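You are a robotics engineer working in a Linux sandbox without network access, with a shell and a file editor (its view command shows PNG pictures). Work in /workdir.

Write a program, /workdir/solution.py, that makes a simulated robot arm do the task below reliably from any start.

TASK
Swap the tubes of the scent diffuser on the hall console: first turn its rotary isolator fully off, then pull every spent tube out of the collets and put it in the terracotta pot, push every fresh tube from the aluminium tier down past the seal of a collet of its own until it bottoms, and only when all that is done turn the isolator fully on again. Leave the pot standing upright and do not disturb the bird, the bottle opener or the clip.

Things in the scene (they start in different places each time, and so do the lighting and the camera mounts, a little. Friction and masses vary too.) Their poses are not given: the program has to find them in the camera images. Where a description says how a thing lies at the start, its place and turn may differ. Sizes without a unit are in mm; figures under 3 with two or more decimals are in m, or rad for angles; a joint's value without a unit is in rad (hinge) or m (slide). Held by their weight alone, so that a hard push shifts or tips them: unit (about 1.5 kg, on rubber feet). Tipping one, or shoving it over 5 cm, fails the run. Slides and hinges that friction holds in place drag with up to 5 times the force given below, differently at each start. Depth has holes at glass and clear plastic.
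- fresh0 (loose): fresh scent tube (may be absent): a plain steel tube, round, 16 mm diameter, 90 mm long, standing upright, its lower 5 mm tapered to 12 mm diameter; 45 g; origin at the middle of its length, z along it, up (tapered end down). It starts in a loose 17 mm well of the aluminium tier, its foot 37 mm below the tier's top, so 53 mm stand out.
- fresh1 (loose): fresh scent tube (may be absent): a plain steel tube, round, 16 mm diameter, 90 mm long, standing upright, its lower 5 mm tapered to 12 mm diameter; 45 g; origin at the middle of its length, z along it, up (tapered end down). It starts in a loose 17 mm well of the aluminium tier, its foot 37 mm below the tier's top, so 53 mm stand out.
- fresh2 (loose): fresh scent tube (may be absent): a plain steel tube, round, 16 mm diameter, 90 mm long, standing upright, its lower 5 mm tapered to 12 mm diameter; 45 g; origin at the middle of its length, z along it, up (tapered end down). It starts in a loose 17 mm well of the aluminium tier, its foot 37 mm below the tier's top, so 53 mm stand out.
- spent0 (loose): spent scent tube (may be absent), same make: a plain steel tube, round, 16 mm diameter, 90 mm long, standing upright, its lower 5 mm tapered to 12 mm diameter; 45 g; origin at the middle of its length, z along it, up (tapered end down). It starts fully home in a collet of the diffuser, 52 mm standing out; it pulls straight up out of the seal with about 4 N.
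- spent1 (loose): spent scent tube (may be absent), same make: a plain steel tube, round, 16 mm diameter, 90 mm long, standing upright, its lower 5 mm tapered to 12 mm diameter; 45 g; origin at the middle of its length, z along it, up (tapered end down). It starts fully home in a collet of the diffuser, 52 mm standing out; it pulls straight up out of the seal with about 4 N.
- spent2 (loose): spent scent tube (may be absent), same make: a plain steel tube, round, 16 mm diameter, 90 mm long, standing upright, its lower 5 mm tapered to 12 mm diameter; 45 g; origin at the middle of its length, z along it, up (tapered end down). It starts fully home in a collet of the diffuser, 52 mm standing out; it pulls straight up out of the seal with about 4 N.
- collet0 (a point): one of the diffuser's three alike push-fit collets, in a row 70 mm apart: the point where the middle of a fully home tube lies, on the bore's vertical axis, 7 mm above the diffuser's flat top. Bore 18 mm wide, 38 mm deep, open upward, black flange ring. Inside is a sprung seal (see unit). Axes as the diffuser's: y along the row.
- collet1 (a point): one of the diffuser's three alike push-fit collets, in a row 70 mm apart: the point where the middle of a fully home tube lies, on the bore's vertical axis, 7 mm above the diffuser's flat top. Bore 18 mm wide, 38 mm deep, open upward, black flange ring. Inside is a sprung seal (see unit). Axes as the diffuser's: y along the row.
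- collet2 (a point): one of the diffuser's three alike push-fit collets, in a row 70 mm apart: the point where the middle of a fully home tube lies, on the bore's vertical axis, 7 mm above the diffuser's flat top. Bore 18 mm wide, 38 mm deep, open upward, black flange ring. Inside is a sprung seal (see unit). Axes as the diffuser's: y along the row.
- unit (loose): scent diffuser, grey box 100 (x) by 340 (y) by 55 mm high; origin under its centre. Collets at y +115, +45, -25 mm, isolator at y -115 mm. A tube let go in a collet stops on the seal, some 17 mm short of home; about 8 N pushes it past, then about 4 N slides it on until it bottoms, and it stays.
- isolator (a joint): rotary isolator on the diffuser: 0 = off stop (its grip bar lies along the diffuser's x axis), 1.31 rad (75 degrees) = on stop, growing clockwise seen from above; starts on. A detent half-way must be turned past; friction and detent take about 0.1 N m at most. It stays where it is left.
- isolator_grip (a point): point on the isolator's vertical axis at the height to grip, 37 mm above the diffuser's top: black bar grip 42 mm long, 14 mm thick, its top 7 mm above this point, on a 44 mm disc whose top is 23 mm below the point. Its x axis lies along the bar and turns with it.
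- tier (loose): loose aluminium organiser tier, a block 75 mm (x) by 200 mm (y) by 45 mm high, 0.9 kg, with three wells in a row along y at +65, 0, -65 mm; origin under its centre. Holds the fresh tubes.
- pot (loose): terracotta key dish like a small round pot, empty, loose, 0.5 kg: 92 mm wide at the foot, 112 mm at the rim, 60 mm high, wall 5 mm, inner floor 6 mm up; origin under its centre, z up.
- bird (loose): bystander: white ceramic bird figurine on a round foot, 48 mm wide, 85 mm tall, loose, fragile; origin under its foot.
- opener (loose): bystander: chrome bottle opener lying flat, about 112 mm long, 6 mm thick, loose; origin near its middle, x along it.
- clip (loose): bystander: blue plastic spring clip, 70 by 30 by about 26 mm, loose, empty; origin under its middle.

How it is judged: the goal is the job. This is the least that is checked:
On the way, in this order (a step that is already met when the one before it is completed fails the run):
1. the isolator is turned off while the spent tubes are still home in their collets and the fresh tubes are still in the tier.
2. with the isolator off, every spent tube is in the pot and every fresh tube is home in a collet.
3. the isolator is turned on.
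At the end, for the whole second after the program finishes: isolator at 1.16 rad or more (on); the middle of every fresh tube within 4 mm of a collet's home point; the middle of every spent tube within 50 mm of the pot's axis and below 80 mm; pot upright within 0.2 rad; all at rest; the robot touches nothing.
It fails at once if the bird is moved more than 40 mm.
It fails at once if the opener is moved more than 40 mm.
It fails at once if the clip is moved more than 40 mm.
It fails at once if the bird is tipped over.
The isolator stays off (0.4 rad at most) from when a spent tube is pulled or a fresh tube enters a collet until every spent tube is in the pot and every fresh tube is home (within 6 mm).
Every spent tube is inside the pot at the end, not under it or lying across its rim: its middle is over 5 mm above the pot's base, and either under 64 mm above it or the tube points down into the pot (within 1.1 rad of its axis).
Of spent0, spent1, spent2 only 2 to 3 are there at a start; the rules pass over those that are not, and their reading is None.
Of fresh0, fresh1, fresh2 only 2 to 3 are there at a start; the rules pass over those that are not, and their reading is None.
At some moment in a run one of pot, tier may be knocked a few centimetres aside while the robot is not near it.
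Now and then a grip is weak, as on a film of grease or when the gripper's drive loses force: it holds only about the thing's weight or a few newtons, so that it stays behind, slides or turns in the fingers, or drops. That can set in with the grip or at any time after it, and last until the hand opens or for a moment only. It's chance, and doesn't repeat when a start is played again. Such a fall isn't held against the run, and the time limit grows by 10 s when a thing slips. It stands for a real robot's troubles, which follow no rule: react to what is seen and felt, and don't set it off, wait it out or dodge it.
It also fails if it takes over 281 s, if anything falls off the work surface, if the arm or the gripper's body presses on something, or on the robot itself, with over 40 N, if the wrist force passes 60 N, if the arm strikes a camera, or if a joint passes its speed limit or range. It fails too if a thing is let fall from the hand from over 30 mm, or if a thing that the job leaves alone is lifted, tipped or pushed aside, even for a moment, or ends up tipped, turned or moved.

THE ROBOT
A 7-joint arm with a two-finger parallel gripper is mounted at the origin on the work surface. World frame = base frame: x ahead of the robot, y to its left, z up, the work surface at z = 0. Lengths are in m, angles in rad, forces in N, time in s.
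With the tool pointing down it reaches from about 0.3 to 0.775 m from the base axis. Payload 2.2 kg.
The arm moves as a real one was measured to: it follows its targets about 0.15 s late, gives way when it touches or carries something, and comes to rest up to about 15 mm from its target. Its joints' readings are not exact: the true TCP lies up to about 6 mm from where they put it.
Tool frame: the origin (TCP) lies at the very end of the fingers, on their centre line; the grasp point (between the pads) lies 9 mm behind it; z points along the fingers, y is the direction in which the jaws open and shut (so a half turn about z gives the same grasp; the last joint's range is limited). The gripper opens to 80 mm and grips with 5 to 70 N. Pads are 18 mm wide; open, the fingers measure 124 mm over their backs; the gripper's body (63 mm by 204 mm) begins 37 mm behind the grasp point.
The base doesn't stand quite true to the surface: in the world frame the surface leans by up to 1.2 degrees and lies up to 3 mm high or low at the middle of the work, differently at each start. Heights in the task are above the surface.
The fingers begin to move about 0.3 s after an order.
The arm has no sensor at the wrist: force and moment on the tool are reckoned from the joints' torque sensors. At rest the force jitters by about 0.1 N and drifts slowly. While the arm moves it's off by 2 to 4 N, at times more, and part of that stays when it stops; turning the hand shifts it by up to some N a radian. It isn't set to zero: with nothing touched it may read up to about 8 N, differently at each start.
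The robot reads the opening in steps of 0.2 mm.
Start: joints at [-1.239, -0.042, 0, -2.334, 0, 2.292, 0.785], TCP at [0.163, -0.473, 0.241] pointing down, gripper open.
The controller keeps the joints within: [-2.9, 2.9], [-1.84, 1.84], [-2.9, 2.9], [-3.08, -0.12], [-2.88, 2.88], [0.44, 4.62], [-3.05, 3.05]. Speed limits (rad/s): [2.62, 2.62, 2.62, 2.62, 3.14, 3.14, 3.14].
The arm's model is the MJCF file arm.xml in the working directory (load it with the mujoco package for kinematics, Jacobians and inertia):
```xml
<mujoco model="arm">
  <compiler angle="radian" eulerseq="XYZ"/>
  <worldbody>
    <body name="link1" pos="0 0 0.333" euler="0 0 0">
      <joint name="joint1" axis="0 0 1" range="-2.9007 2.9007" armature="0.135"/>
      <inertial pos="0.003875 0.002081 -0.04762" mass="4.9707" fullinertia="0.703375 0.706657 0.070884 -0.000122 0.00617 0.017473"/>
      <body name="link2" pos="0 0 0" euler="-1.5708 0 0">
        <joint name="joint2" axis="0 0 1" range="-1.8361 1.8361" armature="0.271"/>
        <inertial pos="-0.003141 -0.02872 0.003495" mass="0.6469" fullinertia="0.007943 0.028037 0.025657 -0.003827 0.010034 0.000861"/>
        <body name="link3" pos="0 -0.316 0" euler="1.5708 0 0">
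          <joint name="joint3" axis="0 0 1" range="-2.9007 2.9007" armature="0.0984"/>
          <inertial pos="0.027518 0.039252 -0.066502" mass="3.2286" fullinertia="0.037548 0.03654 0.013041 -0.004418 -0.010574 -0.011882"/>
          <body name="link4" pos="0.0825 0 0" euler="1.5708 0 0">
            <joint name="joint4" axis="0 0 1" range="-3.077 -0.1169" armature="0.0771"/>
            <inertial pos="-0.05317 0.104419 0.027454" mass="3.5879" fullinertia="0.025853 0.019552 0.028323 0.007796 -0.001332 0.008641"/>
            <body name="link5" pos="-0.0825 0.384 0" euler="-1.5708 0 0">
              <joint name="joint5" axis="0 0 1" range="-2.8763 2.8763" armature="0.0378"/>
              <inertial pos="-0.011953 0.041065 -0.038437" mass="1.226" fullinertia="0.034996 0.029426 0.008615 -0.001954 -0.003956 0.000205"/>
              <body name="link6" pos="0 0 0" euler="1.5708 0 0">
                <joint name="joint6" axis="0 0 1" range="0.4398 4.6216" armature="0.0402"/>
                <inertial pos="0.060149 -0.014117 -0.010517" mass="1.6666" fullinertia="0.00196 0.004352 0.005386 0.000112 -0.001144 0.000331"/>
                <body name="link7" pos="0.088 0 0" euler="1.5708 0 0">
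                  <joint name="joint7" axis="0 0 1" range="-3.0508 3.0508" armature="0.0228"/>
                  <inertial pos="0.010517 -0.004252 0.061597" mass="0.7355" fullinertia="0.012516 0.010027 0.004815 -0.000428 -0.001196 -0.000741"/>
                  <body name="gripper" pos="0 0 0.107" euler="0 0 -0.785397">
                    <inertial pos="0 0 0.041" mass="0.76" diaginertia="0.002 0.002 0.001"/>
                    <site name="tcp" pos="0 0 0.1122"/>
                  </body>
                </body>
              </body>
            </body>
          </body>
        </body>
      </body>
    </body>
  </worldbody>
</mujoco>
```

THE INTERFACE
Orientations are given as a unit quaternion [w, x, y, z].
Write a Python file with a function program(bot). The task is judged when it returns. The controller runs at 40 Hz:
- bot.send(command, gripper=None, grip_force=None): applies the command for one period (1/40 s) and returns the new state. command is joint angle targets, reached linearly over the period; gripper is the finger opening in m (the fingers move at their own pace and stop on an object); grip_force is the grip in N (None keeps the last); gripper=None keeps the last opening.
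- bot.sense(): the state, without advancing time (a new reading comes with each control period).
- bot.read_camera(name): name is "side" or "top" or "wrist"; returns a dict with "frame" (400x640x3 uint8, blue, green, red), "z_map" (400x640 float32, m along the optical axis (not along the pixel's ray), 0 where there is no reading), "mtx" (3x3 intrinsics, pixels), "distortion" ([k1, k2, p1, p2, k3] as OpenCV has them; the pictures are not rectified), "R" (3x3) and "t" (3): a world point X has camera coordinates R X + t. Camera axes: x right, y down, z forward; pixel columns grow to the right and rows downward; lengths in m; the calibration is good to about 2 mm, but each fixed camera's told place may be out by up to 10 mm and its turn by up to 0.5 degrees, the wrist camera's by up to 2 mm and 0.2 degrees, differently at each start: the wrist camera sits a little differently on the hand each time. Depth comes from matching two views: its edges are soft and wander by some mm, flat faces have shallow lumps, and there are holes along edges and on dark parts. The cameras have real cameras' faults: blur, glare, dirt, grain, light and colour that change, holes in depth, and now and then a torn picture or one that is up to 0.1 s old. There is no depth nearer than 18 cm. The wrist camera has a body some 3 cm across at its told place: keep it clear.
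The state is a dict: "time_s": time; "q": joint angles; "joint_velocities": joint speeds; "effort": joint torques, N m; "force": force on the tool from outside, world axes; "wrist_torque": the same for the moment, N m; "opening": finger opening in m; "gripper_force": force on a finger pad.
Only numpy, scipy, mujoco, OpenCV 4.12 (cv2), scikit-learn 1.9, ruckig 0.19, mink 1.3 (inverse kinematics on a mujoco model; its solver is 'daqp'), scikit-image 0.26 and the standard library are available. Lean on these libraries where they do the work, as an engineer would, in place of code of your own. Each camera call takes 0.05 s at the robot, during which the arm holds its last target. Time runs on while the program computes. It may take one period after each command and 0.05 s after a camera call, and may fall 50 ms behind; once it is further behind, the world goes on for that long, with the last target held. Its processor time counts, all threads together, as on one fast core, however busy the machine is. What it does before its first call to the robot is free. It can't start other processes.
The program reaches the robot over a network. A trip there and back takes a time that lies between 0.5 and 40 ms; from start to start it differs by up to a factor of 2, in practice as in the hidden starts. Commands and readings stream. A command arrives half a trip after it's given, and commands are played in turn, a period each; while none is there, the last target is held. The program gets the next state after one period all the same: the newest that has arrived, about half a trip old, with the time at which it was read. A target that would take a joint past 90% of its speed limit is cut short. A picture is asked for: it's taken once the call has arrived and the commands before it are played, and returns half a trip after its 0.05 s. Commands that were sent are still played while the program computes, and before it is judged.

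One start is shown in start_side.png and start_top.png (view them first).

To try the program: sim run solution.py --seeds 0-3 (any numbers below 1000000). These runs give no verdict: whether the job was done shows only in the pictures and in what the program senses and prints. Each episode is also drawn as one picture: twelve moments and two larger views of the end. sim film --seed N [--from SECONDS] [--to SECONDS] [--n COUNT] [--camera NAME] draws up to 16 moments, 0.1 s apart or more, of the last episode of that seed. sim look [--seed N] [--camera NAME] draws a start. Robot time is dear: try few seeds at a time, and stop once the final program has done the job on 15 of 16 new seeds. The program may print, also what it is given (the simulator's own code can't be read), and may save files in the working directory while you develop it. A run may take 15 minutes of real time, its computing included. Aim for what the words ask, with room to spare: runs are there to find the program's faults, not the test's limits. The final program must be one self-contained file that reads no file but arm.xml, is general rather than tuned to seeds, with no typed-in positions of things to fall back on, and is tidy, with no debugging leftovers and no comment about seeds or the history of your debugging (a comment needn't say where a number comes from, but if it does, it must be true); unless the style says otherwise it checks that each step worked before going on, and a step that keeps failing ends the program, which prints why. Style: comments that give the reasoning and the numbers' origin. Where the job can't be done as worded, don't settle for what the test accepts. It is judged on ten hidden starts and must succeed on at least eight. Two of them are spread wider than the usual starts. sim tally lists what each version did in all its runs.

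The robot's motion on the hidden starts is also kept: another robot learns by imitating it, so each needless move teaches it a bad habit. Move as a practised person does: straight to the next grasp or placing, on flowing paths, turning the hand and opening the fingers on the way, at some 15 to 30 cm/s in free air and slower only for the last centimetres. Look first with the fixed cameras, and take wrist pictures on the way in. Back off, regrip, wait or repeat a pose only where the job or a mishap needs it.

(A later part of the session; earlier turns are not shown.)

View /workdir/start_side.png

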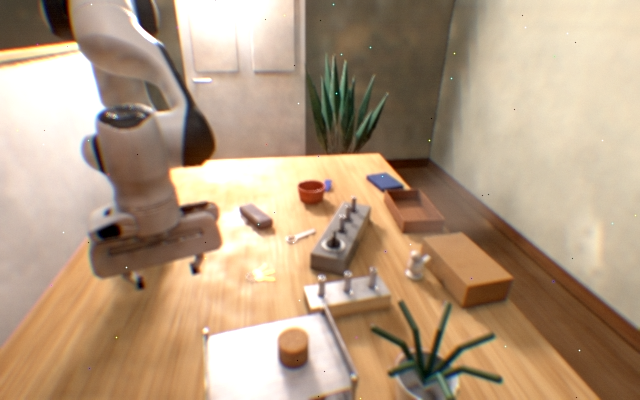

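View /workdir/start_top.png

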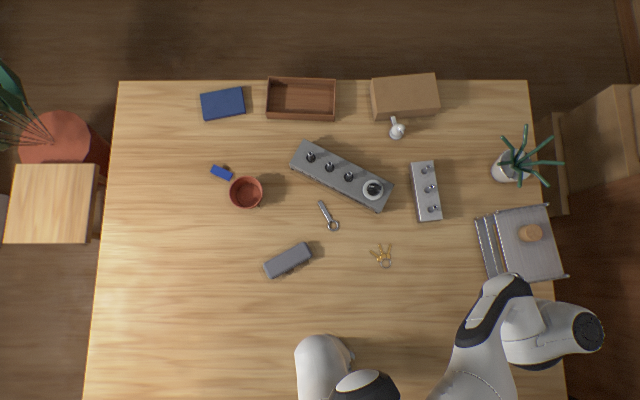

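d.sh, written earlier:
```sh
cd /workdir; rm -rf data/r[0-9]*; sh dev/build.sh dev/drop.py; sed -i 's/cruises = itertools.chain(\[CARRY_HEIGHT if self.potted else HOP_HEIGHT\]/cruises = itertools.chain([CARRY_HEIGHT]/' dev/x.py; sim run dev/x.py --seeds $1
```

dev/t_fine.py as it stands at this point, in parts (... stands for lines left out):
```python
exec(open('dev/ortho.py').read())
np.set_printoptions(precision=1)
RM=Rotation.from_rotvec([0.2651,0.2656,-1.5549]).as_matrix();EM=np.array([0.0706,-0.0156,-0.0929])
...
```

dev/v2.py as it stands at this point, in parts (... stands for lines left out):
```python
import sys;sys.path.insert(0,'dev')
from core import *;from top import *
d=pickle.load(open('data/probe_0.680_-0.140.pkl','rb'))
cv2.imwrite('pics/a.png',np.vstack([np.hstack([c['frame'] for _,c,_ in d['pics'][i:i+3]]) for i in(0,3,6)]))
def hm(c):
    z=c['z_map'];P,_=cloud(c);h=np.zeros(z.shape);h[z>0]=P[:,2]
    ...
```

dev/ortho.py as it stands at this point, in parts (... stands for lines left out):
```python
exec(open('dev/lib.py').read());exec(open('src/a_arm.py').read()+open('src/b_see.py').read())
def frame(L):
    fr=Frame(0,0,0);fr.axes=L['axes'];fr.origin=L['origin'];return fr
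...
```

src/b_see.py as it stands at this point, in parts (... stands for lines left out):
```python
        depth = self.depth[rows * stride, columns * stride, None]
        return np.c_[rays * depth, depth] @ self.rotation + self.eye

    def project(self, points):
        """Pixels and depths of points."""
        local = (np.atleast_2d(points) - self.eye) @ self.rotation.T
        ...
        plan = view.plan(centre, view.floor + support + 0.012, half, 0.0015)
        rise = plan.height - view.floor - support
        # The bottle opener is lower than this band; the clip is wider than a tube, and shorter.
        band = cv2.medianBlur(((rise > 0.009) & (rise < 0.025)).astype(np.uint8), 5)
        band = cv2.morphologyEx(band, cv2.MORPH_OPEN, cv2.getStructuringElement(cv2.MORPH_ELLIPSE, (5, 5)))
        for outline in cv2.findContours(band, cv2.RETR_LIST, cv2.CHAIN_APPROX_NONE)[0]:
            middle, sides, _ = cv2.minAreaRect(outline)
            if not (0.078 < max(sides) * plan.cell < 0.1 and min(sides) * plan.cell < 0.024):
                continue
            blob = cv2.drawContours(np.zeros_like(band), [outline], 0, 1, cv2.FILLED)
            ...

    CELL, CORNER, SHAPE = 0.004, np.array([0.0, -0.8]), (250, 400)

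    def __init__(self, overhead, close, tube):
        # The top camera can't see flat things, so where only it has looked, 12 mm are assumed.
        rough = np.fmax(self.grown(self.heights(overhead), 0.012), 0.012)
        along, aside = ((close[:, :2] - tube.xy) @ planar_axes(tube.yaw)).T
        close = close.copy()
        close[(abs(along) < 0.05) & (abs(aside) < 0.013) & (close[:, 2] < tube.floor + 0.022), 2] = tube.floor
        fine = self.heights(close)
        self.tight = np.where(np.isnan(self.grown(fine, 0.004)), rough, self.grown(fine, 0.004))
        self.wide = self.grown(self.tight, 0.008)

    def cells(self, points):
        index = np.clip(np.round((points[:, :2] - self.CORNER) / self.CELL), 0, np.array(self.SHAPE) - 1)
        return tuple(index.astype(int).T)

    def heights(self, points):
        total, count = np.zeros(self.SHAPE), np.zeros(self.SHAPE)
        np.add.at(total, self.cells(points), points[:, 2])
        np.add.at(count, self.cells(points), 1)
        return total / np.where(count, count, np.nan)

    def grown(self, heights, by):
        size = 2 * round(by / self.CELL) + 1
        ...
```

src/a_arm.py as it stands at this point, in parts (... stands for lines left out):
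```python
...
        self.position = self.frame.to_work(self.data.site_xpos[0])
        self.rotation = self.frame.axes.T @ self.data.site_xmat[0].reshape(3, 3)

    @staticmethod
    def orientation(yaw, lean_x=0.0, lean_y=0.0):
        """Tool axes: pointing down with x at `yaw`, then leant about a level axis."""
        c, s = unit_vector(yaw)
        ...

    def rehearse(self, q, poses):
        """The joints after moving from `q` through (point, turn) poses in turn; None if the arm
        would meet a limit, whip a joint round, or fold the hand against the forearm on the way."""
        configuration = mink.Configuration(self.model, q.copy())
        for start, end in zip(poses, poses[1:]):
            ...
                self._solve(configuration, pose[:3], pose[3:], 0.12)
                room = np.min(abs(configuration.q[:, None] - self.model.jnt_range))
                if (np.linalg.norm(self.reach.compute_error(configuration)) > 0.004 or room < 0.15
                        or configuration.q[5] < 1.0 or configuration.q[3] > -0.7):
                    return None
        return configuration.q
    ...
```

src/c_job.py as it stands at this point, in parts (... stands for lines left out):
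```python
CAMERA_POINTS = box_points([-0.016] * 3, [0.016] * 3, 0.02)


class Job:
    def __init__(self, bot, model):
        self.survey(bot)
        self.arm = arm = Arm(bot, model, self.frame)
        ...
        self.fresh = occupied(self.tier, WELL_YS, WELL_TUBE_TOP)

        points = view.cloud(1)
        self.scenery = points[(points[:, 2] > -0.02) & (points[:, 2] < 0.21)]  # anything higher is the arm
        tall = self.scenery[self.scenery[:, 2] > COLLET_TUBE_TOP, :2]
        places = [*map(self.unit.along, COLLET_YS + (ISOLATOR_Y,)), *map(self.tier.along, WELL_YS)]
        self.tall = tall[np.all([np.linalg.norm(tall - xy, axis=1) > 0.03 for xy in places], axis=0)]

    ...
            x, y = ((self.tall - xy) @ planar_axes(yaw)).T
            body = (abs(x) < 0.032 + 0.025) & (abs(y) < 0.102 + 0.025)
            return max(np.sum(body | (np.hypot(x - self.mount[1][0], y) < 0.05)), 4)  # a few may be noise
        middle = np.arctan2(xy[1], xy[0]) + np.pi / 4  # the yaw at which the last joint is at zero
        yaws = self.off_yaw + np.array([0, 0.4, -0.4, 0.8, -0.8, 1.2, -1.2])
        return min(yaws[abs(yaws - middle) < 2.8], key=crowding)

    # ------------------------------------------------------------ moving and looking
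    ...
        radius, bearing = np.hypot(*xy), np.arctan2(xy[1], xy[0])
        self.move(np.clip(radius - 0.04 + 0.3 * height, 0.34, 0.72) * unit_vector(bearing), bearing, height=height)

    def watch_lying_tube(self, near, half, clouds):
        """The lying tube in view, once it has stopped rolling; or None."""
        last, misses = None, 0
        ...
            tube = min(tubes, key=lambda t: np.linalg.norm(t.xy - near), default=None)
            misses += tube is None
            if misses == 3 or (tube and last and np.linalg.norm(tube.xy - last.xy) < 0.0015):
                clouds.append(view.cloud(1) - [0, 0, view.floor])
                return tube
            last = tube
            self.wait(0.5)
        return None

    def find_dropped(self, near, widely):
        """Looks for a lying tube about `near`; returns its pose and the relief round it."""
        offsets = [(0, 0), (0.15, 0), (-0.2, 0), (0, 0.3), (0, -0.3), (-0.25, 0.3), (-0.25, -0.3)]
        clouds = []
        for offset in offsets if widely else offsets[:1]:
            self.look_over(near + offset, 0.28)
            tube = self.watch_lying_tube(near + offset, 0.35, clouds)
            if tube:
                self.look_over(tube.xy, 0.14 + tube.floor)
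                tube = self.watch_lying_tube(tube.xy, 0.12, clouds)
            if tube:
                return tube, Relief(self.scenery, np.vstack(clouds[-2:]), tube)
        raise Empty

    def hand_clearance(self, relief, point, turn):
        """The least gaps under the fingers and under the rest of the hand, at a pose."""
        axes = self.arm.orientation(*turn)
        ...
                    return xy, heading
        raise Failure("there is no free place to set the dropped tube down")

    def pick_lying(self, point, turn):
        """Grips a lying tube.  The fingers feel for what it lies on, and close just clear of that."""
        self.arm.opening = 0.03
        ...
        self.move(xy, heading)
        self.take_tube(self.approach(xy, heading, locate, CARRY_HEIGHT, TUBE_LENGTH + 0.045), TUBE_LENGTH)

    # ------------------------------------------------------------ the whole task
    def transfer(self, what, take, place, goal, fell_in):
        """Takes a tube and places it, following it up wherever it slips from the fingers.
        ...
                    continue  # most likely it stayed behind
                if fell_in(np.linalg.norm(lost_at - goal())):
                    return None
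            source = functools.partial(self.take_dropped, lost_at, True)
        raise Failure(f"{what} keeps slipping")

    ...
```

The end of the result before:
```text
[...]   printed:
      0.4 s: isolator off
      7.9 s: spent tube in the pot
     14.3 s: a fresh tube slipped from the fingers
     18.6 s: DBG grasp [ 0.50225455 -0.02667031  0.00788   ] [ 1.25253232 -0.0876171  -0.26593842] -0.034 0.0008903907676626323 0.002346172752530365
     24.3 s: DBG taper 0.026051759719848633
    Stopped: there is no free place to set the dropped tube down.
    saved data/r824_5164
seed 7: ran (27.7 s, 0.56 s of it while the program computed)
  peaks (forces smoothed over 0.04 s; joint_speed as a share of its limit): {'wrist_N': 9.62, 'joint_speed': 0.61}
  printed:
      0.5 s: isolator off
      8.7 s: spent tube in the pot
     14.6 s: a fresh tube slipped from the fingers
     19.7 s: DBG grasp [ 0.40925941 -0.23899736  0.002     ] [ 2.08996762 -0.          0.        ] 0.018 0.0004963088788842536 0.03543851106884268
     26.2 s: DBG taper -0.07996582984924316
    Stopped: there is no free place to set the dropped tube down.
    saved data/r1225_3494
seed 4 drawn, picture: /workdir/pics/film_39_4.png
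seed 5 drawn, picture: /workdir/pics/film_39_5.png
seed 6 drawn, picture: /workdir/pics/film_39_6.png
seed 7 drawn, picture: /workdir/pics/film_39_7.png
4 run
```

```bash
cd /workdir; export OMP_NUM_THREADS=1 OPENBLAS_NUM_THREADS=1; cat > dev/t_free.py <<'E'
exec(open('dev/ortho.py').read());exec(open('src/c_job.py').read())
np.set_printoptions(precision=3);ims=[];ims2=[]
for d in('r6339_1493','r165_3598','r824_5164','r1225_3494'):
    L,P=load('data/'+d);fr=frame(L);W=[p for p in P if 'watch' in p['tag']]
    cl=[]
    ws=[[p for p in W if L['log'][p['i']]['pos'][2]>.22][-1],W[-1]]
    for p in ws:
        w,pos,fl=lev(p,L);w.floor=fl;cl.append(w.cloud(1)-[0,0,fl])
    tube=find_lying_tubes(w,pos[:2],.15)[0];sc=View(P[0],fr).cloud(1);sc=sc[(sc[:,2]>-.02)&(sc[:,2]<.21)];R=Relief(sc,np.vstack(cl),tube)
    im=cv2.applyColorMap((np.sqrt(np.clip(R.tight,0,.06)/.06)*255).astype(np.uint8),cv2.COLORMAP_TURBO);im[R.tight<.003]=255;ims.append(im[::-1,::-1])
    p=[p for p in P if 'lay_out' in p['tag']][-1];f=p['frame'].copy();m=cv2.morphologyEx((p['z_map']==0).astype(np.uint8),cv2.MORPH_OPEN,np.ones((3,3)));f[cv2.morphologyEx(m,cv2.MORPH_GRADIENT,np.ones((2,2)))>0]=(0,255,0);ims2.append(f[50:300,150:550])
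sheet(ims+ims2,4,'pics/a.png',1.2)
class B:
    def sense(s):return L['log'][-1]
a=Arm(B(),mujoco.MjModel.from_xml_path('arm.xml'),fr)
q0=L['log'][300]['q']
for r in(.38,.45,.52,.6):
  for dh in(0,.5):
    xy=np.array([r,0]);out=[]
    for pt,turn in((np.r_[xy,.003],np.r_[dh,0,0]),(np.r_[xy,.003],np.r_[dh+np.pi,0,0]),(np.r_[xy,.008],Job.pitched(dh,.7)),(np.r_[xy,.065],Job.pitched(dh,.7-np.pi/2))):
        s=L['log'][300];o=a.rehearse(q0,[(s['pos'],s['turn']),(np.r_[xy,.2],turn),(pt,turn)]);out.append(o if o is None else o.round(1))
    print(r,dh,out)
E
python dev/t_free.py
```

View /workdir/pics/a.png

```text
Traceback (most recent call last):
  File "/workdir/dev/t_free.py", line 9, in <module>
    tube=find_lying_tubes(w,pos[:2],.15)[0];sc=View(P[0],fr).cloud(1);sc=sc[(sc[:,2]>-.02)&(sc[:,2]<.21)];R=Relief(sc,np.vstack(cl),tube)
         ~~~~~~~~~~~~~~~~~~~~~~~~~~~~~~~^^^
IndexError: list index out of range
```

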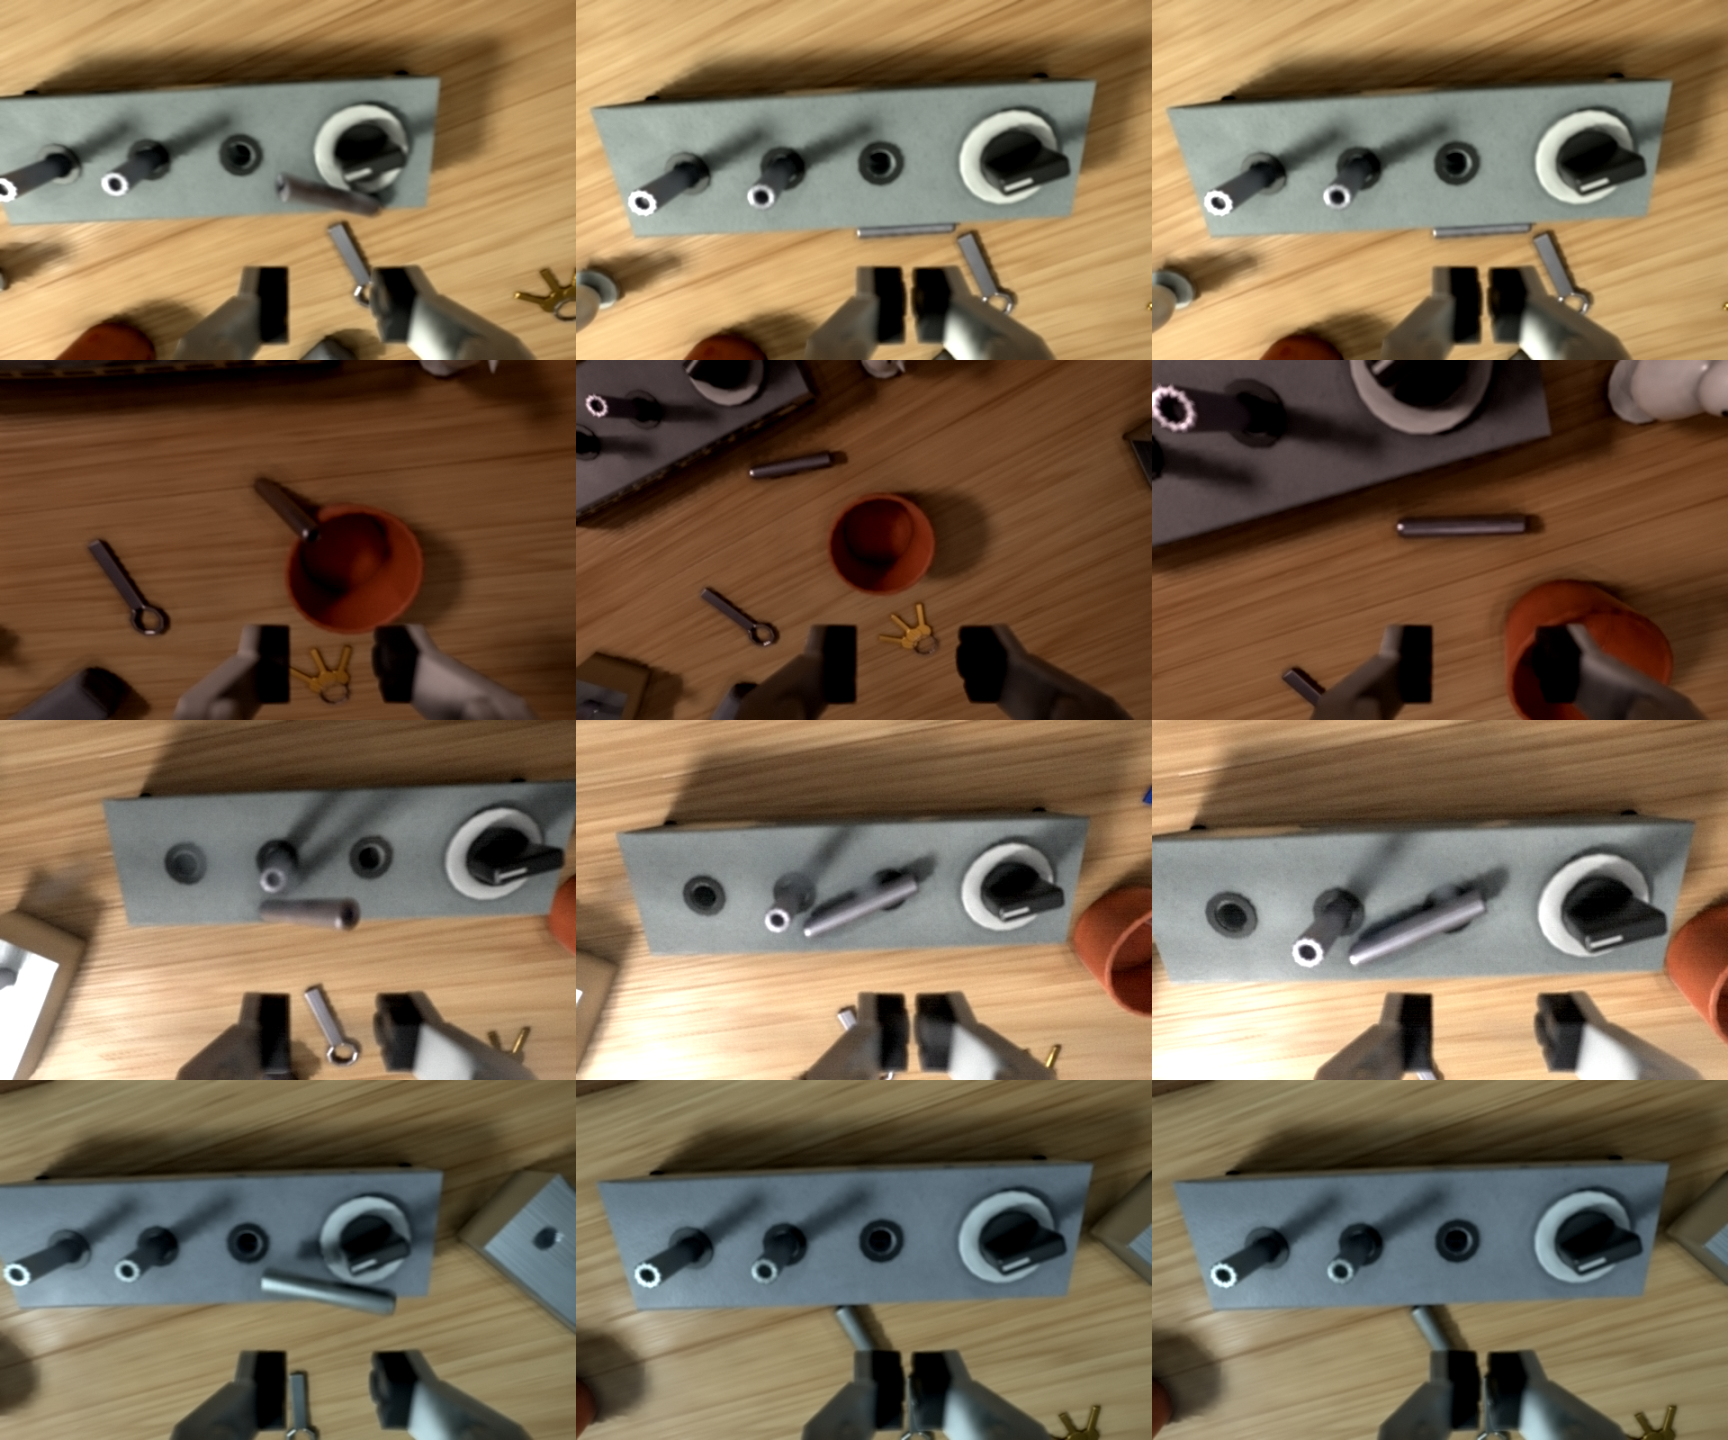

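```bash
cd /workdir; export OMP_NUM_THREADS=1 OPENBLAS_NUM_THREADS=1; sed -i 's/    tube=find_lying_tubes(w,pos\[:2\],.15)\[0\];/    print(d,pos,[len(find_lying_tubes(w,pos[:2],h)) for h in(.12,.15,.2)]);tube=(find_lying_tubes(w,pos[:2],.2)+[Pose(np.zeros(2))])[0];/' dev/t_free.py; python dev/t_free.py
```

View /workdir/pics/a.png

```text
r6339_1493 [ 0.416 -0.062  0.151] [1, 1, 1]
r165_3598 [ 0.541 -0.154  0.14 ] [0, 0, 0]
r824_5164 [0.521 0.002 0.147] [1, 1, 1]
r1225_3494 [ 0.421 -0.267  0.141] [1, 1, 1]
0.38 0 [array([ 0. ,  0.4,  0. , -2.7,  0.2,  3.1,  0.6]), array([ 0. ,  0.4,  0. , -2.7,  0.2,  3.1, -2.5]), None, array([ 0. ,  0.5, -0. , -2.1,  0. ,  1.8,  0.8])]
0.38 0.5 [array([ 0. ,  0.4,  0. , -2.7,  0.2,  3.1,  0.1]), None, None, array([ 0.2,  0.5, -0. , -2.2, -0.3,  1.8,  0.6])]
0.45 0 [array([ 0. ,  0.4, -0. , -2.5,  0.1,  3. ,  0.7]), array([-0. ,  0.4,  0. , -2.5,  0. ,  3. , -2.4]), None, array([ 0. ,  0.7, -0. , -1.8,  0. ,  1.6,  0.8])]
0.45 0.5 [array([ 0. ,  0.4, -0. , -2.5,  0.1,  3. ,  0.2]), None, None, array([ 0.1,  0.6, -0. , -1.9, -0.3,  1.7,  0.6])]
0.52 0 [array([ 0. ,  0.5, -0. , -2.3,  0.1,  2.8,  0.7]), array([-0.3,  0.6,  0.3, -2.3, -0.4,  2.8, -2.1]), None, array([ 0. ,  0.8, -0. , -1.5,  0. ,  1.5,  0.8])]
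0.52 0.5 [array([ 0. ,  0.5, -0. , -2.3,  0.1,  2.8,  0.2]), array([-0.3,  0.6,  0.2, -2.3, -0.3,  2.8, -2.6]), array([-1.1,  1.1,  1. , -2.5,  0.3,  3.7, -0.7]), array([ 0.1,  0.8, -0. , -1.6, -0.3,  1.6,  0.5])]
0.6 0 [array([ 0. ,  0.7, -0. , -2. ,  0.1,  2.7,  0.7]), array([-0.2,  0.7,  0.2, -2. , -0.2,  2.7, -2.2]), array([ 0.2,  0.8, -0.2, -2.3, -0.2,  3.8,  1.1]), None]
0.6 0.5 [array([-0. ,  0.7,  0. , -2. ,  0. ,  2.7,  0.3]), array([-0.1,  0.7,  0.1, -2. , -0.1,  2.7, -2.8]), array([-0.9,  1. ,  0.8, -2.3,  0.2,  3.5, -0.5]), array([ 0.1,  1.1, -0. , -1.1, -0.3,  1.3,  0.4])]
```

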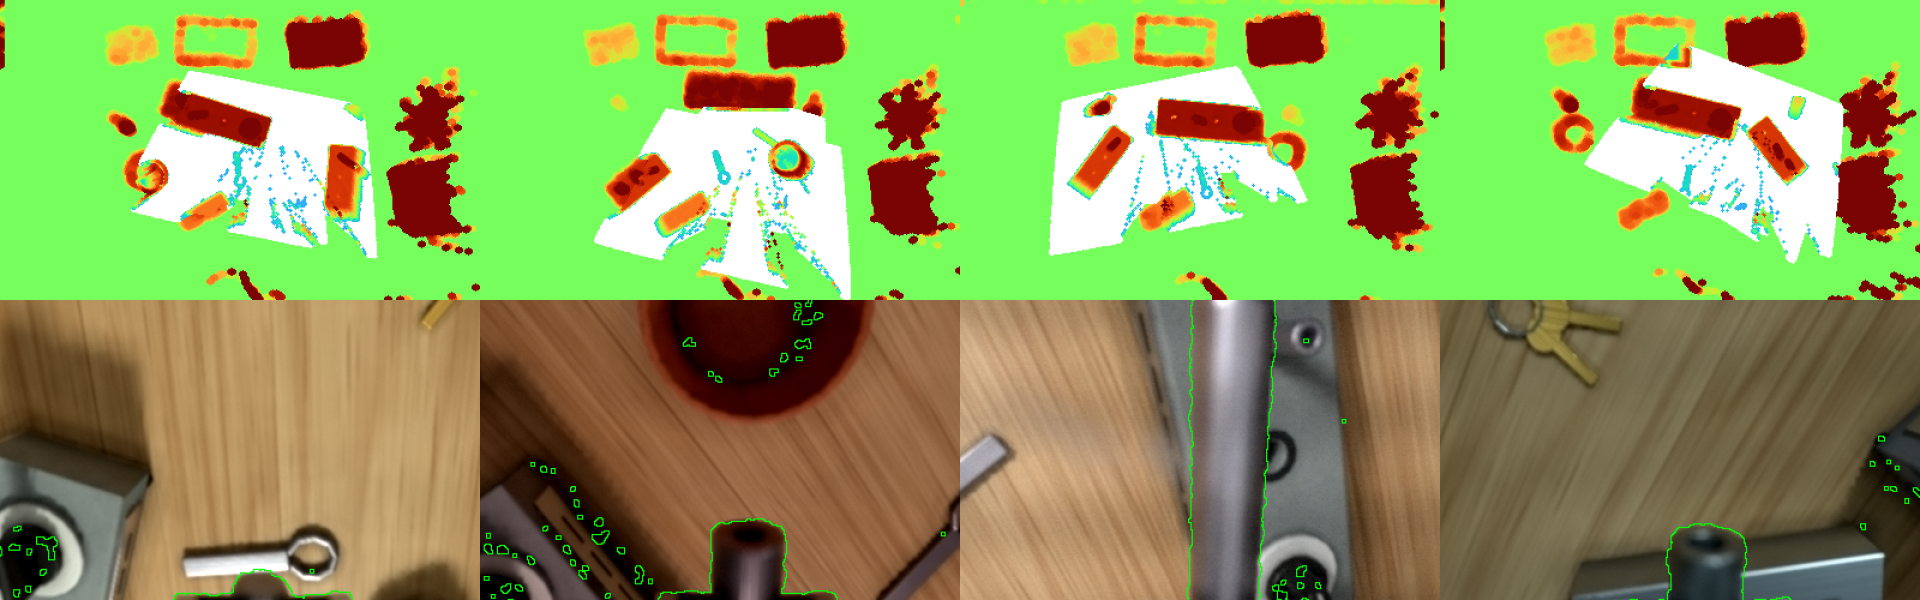

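```bash
cd /workdir; python - <<'E'
s=open('src/b_see.py').read()
s=s.replace('''    def project(self''','''    def clean_cloud(self):
        """All points, with heights above the surface, but for the false ones that fringe the fingers."""
        wide_holes = cv2.morphologyEx((self.depth == 0).astype(np.uint8), cv2.MORPH_OPEN, np.ones((15, 15)))
        trimmed = copy.copy(self)
        trimmed.depth = np.where(cv2.dilate(wide_holes, np.ones((15, 15))), 0, self.depth)
        return trimmed.cloud(1) - [0, 0, self.floor]

    def project(self''')
s=s.replace("""        band = cv2.medianBlur(((rise > 0.009) & (rise < 0.025)).astype(np.uint8), 5)
""","""        votes = np.where(np.isnan(rise), 0, np.where((rise > 0.009) & (rise < 0.025), 1, -1))
        band = (cv2.GaussianBlur(votes.astype(np.float32), (0, 0), 1.2) > 0.01).astype(np.uint8)
""")
s=s.replace("0.078 < max(sides)","0.076 < max(sides)")
s=s.replace('''    def __init__(self, overhead, close, tube):
        # The top camera can't see flat things, so where only it has looked, 12 mm are assumed.
        rough = np.fmax(self.grown(self.heights(overhead), 0.012), 0.012)
        along, aside = ((close[:, :2] - tube.xy) @ planar_axes(tube.yaw)).T
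        close = close.copy()
        close[(abs(along) < 0.05) & (abs(aside) < 0.013) & (close[:, 2] < tube.floor + 0.022), 2] = tube.floor
        fine = self.heights(close)
        self.tight = np.where(np.isnan(self.grown(fine, 0.004)), rough, self.grown(fine, 0.004))
        self.wide = self.grown(self.tight, 0.008)
''','''    def __init__(self, overhead):
        # The top camera can't see flat things, so where only it has looked, 8 mm are assumed.
        self.rough = np.fmax(self.grown(self.heights(overhead), 0.012), 0.008)
        self.fine = np.full(self.SHAPE, np.nan)
        self.tight = self.wide = self.rough

    def add(self, view, tube=None):
        """Enters a wrist picture, leaving out the lying `tube`."""
        points = view.clean_cloud()
        if tube:
            along, aside = ((points[:, :2] - tube.xy) @ planar_axes(tube.yaw)).T
            points[(abs(along) < 0.05) & (abs(aside) < 0.013) & (points[:, 2] < tube.floor + 0.022), 2] = tube.floor
        seen = self.heights(points)
        self.fine = np.where(np.isnan(seen), self.fine, seen)
        fine = self.grown(self.fine, 0.004)
        self.tight = np.where(np.isnan(fine), self.rough, fine)
        self.wide = self.grown(self.tight, 0.008)
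''')
s=s.replace('''        total, count = np.zeros(self.SHAPE), np.zeros(self.SHAPE)
        np.add.at(total, self.cells(points), points[:, 2])
        np.add.at(count, self.cells(points), 1)
        return total / np.where(count, count, np.nan)
''','''        index, size = np.ravel_multi_index(self.cells(points), self.SHAPE), np.prod(self.SHAPE)
        total, count = np.bincount(index, points[:, 2], size), np.bincount(index, minlength=size)
        return (total / np.where(count, count, np.nan)).reshape(self.SHAPE)
''')
open('src/b_see.py','w').write(s)
s=open('src/a_arm.py').read()
s=s.replace("or configuration.q[5] < 1.0 or configuration.q[3] > -0.7):","or abs(configuration.q[2]) > 0.7 or configuration.q[3] > -0.7 or configuration.q[5] < 1.0):")
s=s.replace("would meet a limit, whip a joint round, or fold the hand against the forearm on the way.","would meet a limit, whip a joint round, swing or straighten its elbow, or fold up its wrist.")
open('src/a_arm.py','w').write(s)
s=open('src/c_job.py').read()
s=s.replace("""        self.scenery = points[(points[:, 2] > -0.02) & (points[:, 2] < 0.21)]  # anything higher is the arm
        tall = self.scenery[self.scenery[:, 2] > COLLET_TUBE_TOP, :2]
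""","""        points = points[(points[:, 2] > -0.02) & (points[:, 2] < 0.21)]  # anything higher is the arm
        self.relief = Relief(points)
        tall = points[points[:, 2] > COLLET_TUBE_TOP, :2]
""")
s=s.replace("near, half, clouds):","near, half):").replace("clouds.append(view.cloud(1) - [0, 0, view.floor])","self.relief.add(view, tube)").replace("        clouds = []\n","").replace("0.35, clouds)","0.35)").replace("0.12, clouds)","0.12)").replace("return tube, Relief(self.scenery, np.vstack(clouds[-2:]), tube)","return tube").replace('''"""Looks for a lying tube about `near`; returns its pose and the relief round it."""''','''"""Looks for a lying tube about `near`, first from high up and then closely."""''')
a=s.index("    def hand_clearance");b=s.index("    def pick_lying")
s=s[:a]+'''    def fits(self, point, turn, gap):
        """Whether the hand can get to a pose, with its body and wrist `gap` above what is there."""
        arm = self.arm
        axes = arm.orientation(*turn)
        rest = np.vstack([HAND_POINTS, self.mount[1] + CAMERA_POINTS])
        if (self.relief.clearance(point + rest @ axes.T, wide=True) < gap
                or self.relief.clearance(point + FINGER_POINTS @ axes.T) < -0.002):  # the depth's noise
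            return False
        here = np.r_[arm.across.position, CARRY_HEIGHT], arm.turn.position
        return arm.rehearse(arm.reference.q, [here, (np.r_[point[:2], CARRY_HEIGHT], turn), (point, turn)]) is not None

    def free_spot(self, near, footprint, headings, poses):
        """The nearest bare place, and a heading from the radial, at which all `poses(xy, heading)` fit."""
        spots = sorted((radius * unit_vector(bearing) for radius in np.arange(0.34, 0.66, 0.025)
                        for bearing in np.arange(-1.0, 1.0, 0.06)), key=lambda xy: np.linalg.norm(xy - near))
        patch = box_points([-footprint[0], -footprint[1], 0], [*footprint, 0], 0.004)
        for bearing in (0.6, -0.6, None):
            for xy, turn in itertools.product(spots, headings):
                heading = np.arctan2(xy[1], xy[0]) + turn
                bare = self.relief.clearance(patch @ self.arm.orientation(heading).T + [*xy, 0]) > -0.003
                if bare and all(self.fits(*pose, 0.008) for pose in poses(xy, heading)):
                    return xy, heading
            if bearing is not None:
                self.look_over(0.42 * unit_vector(bearing), 0.28)
                self.relief.add(self.look())
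        raise Failure("there is no free place to set the dropped tube down")

'''+s[b:]
a=s.index("    @staticmethod\n    def pitched");b=s.index("    # ------------------------------------------------------------ the whole task")
s=s[:a]+'''    def grasps_from_above(self, tube):
        """(point, turn, shift from the tube's middle) of grasps on a lying tube, the plainest first."""
        # Next to a block, rolling the hand about the tube lifts that end of its body.  A grasp
        # somewhat askew also does, as the closing jaws swing the tube into line.
        yaws = sorted((wrist_yaw(tube.xy, tube.yaw + flip) for flip in (0, np.pi)),
                      key=lambda yaw: abs(yaw - self.arm.turn.position[0]))
        for askew, roll, shift, yaw in itertools.product(
                (0, 0.35, -0.35), (0, 0.12, -0.12, 0.2, -0.2, 0.28, -0.28), (0, 0.018, -0.018, 0.032, -0.032), yaws):
            point = np.r_[tube.xy + shift * unit_vector(yaw), tube.floor + 0.002 + 0.021 * abs(roll)]
            yield point, np.r_[yaw + askew, roll * unit_vector(yaw + askew)], shift

    def lay_out(self, tube):
        """Picks a tube up from above and lays it in the open; returns its pose, yaw toward its foot."""
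        for point, turn, shift in self.grasps_from_above(tube):
            if self.fits(point, turn, 0.001):
                break
        else:
            raise Failure("the dropped tube lies where the hand can't grip it")
        self.say(f"DBG grasp {point} {turn} {shift}")
        self.pick_lying(point, turn)
        self.move(point[:2], turn[0])
        # Held this close to the camera, the outline shows whether the end on its side is the tapered one.
        end, taper = np.array([TUBE_LENGTH / 2 - shift, 0, -0.005]), 0.0
        for _ in range(3):
            view = self.look().placed(*self.mount)
            taper += match_tube_end(view, end, True)[1] - match_tube_end(view, end, False)[1]
        self.say(f"DBG taper {taper}")

        def poses(xy, heading):
            yaw = wrist_yaw(xy, heading if taper > 0 else heading + np.pi)
            return (np.r_[xy + shift * unit_vector(yaw), 0.002], np.r_[yaw, 0, 0]), leaning_grasp(Pose(xy, 0.0, heading))
        # Leaning with the fingers toward the base suits the arm best.
        xy, heading = self.free_spot(tube.xy, (0.055, 0.03), np.pi + np.array([0, -0.45, -0.9]), poses)
        self.say(f"DBG lay {xy} {heading}")
        self.set_down(*poses(xy, heading)[0])
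        return Pose(xy, 0.0, heading)

    def take_dropped(self, near):
        """Finds a dropped tube, stands it on its foot in the open, and grips it as usual."""
        self.arm.opening = OPEN_WIDTH
        laid = self.lay_out(self.find_dropped(near, True))
        tube = self.find_dropped(laid.xy, True)
        tube.yaw = laid.yaw + wrap(tube.yaw - laid.yaw, np.pi)
        if not self.fits(*leaning_grasp(tube), 0.001):
            raise Retry("the tube rolled away")
        self.pick_lying(*leaning_grasp(tube))

        def poses(xy, heading):
            return [(np.r_[xy, GRIP_ABOVE_FOOT], pitched(heading, LEAN - np.pi / 2))]
        self.rise(CARRY_HEIGHT)
        xy, heading = self.free_spot(tube.xy, (0.02, 0.02), (0, 0.45, -0.45), poses)
        self.say(f"DBG stand {xy} {heading}")
        self.set_down(*poses(xy, heading)[0])

        def locate(view, place):
            seen, score = find_circle(view, TUBE_END_EDGES, place, TUBE_LENGTH, 0.02)
            return seen if score > CIRCLE_SCORE else None
        self.move(xy, heading)
        self.take_tube(self.approach(xy, heading, locate, CARRY_HEIGHT, TUBE_LENGTH + 0.045), TUBE_LENGTH)

'''+s[b:]
s=s.replace("functools.partial(self.take_dropped, lost_at, True)","functools.partial(self.take_dropped, lost_at)")
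s=s.replace('''class Job:
''','''# A lying tube is stood up by a quarter turn of the hand, from leaning one way to leaning the other.
LEAN, GRIP_ABOVE_FOOT = 0.7, 0.065


def wrist_yaw(xy, yaw):
    """`yaw`, give or take whole turns, that has the last joint nearest its zero with the hand at `xy`."""
    middle = np.arctan2(xy[1], xy[0]) + np.pi / 4
    return middle + wrap(yaw - middle)


def pitched(yaw, pitch):
    """The turn with tool x toward `yaw` and the fingers swung that way by `pitch`."""
    return np.r_[yaw, pitch * unit_vector(yaw - np.pi / 2)]


def leaning_grasp(tube):
    """The grasp on a lying tube (its yaw toward its foot) from which the hand can stand it up."""
    xy = tube.xy + (TUBE_LENGTH / 2 - GRIP_ABOVE_FOOT) * unit_vector(tube.yaw)
    return np.r_[xy, 0.002 + 0.009 * np.sin(LEAN)], pitched(wrist_yaw(xy, tube.yaw), LEAN)


class Job:
''').replace("0.02)\n\n\n# A lying","0.02)\n\n# A lying")
s=s.replace("""        middle = np.arctan2(xy[1], xy[0]) + np.pi / 4  # the yaw at which the last joint is at zero
        yaws = self.off_yaw + np.array([0, 0.4, -0.4, 0.8, -0.8, 1.2, -1.2])
        return min(yaws[abs(yaws - middle) < 2.8], key=crowding)""","""        yaws = self.off_yaw + np.array([0, 0.4, -0.4, 0.8, -0.8, 1.2, -1.2])
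        return min(yaws[abs(yaws - np.arctan2(xy[1], xy[0]) - np.pi / 4) < 2.8], key=crowding)  # last joint's range""")
open('src/c_job.py','w').write(s)
E
sh dev/d.sh 4-7
```

```text
seed 4: ran (41.74 s, 1.06 s of it while the program computed)
  peaks (forces smoothed over 0.04 s; joint_speed as a share of its limit): {'wrist_N': 9.14, 'joint_speed': 0.54}
  printed:
      0.4 s: isolator off
      9.2 s: spent tube in the pot
     15.6 s: a fresh tube slipped from the fingers
    Stopped: a fresh tube was dropped and can't be found.
    saved data/r6339_1493
seed 5: ran (134.35 s, 3.4 s of it while the program computed)
  peaks (forces smoothed over 0.04 s; joint_speed as a share of its limit): {'wrist_N': 15.71, 'joint_speed': 0.85}
  printed:
      0.5 s: isolator off
      6.4 s: a spent tube slipped from the fingers
     26.1 s: DBG grasp [ 0.53403491 -0.16007395  0.0062    ] [-2.18613488 -0.115447   -0.16331561] 0
     32.1 s: DBG taper -0.044750213623046875
     32.1 s: DBG lay [0.57112875 0.22811609] 3.5215926535897943
     48.3 s: a spent tube slipped from the fingers
     54.5 s: DBG grasp [0.57175008 0.23383389 0.002     ] [0.39930701 0.         0.        ] 0
     58.6 s: DBG taper -0.10128605365753174
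     58.6 s: DBG lay [0.57112875 0.22811609] 3.5215926535897943
     66.1 s: gripping a spent tube: the tube rolled away
     70.0 s: DBG grasp [0.57227854 0.22826694 0.002     ] [0.37991546 0.         0.        ] 0
     74.3 s: DBG taper -0.11647158861160278
     74.3 s: DBG lay [0.57112875 0.22811609] 3.5215926535897943
     81.8 s: gripping a spent tube: the tube rolled away
     85.8 s: DBG grasp [0.57178663 0.22816942 0.002     ] [0.38383205 0.         0.        ] 0
     90.0 s: DBG taper -0.10766279697418213
     90.0 s: DBG lay [0.53971328 0.29484671] 3.6415926535897944
     98.0 s: gripping a spent tube: the tube rolled away
    102.0 s: DBG grasp [0.5409765  0.29607961 0.002     ] [0.50033331 0.         0.        ] 0
    106.2 s: DBG taper -0.041388750076293945
    106.2 s: DBG lay [0.52106189 0.32667951] 3.2515926535897943
    120.3 s: DBG stand [0.52106189 0.32667951] 1.0100000000000013
    132.8 s: spent tube in the pot
    132.8 s: isolator on, at 1.31 rad; done
    saved data/r165_3598
seed 6: ran (112.64 s, 2.51 s of it while the program computed)
  peaks (forces smoothed over 0.04 s; joint_speed as a share of its limit): {'wrist_N': 15.17, 'joint_speed': 0.61}
  printed:
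      0.4 s: isolator off
      7.9 s: spent tube in the pot
     14.2 s: a fresh tube slipped from the fingers
     18.8 s: DBG grasp [ 0.50756452 -0.010639    0.00788   ] [ 0.90447671 -0.17306717 -0.22010851] -0.018
     24.3 s: DBG taper 0.08294010162353516
     24.3 s: DBG lay [0.25141537 0.33017467] 3.6115926535897946
     36.2 s: gripping a fresh tube: the tube rolled away
     43.7 s: DBG grasp [0.25025063 0.33228785 0.002     ] [0.48493409 0.         0.        ] 0
     48.7 s: DBG taper -0.15821713209152222
     48.7 s: DBG lay [0.25141537 0.33017467] 3.6115926535897946
     56.2 s: gripping a fresh tube: the tube rolled away
     62.0 s: DBG grasp [0.25314457 0.33006405 0.002     ] [0.46663788 0.         0.        ] 0
     66.9 s: DBG taper -0.15191805362701416
     66.9 s: DBG lay [0.25141537 0.33017467] 3.6115926535897946
     74.5 s: gripping a fresh tube: the tube rolled away
     80.2 s: DBG grasp [0.25277438 0.33010115 0.002     ] [0.46747159 0.         0.        ] 0
     85.2 s: DBG taper -0.15214741230010986
     85.2 s: DBG lay [0.25141537 0.33017467] 3.6115926535897946
     92.8 s: gripping a fresh tube: the tube rolled away
     98.5 s: DBG grasp [0.25312906 0.33086782 0.002     ] [0.46909945 0.         0.        ] 0
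    103.4 s: DBG taper -0.14087778329849243
    103.4 s: DBG lay [0.25141537 0.33017467] 3.6115926535897946
    111.0 s: gripping a fresh tube: the tube rolled away
    Stopped: gripping a fresh tube failed 5 times.
    saved data/r824_5164
seed 7: ran (60.87 s, 1.83 s of it while the program computed)
  peaks (forces smoothed over 0.04 s; joint_speed as a share of its limit): {'wrist_N': 22.31, 'joint_speed': 0.88}
  printed:
      0.5 s: isolator off
      8.7 s: spent tube in the pot
     14.7 s: a fresh tube slipped from the fingers
     18.9 s: DBG grasp [ 0.62994128 -0.25908504  0.00452   ] [ 2.20729411 -0.07132592  0.09650188] -0.018
     25.4 s: DBG taper -0.07968658208847046
     28.5 s: DBG lay [0.3360053  0.39028892] 4.001592653589794
     43.6 s: DBG stand [0.3360053  0.39028892] 0.8600000000000017
     59.2 s: fresh tube home
     59.5 s: isolator on, at 1.31 rad; done
    saved data/r1225_3494
seed 4 drawn, picture: /workdir/pics/film_43_4.png
seed 5 drawn, picture: /workdir/pics/film_43_5.png
seed 6 drawn, picture: /workdir/pics/film_43_6.png
seed 7 drawn, picture: /workdir/pics/film_43_7.png
4 run
```

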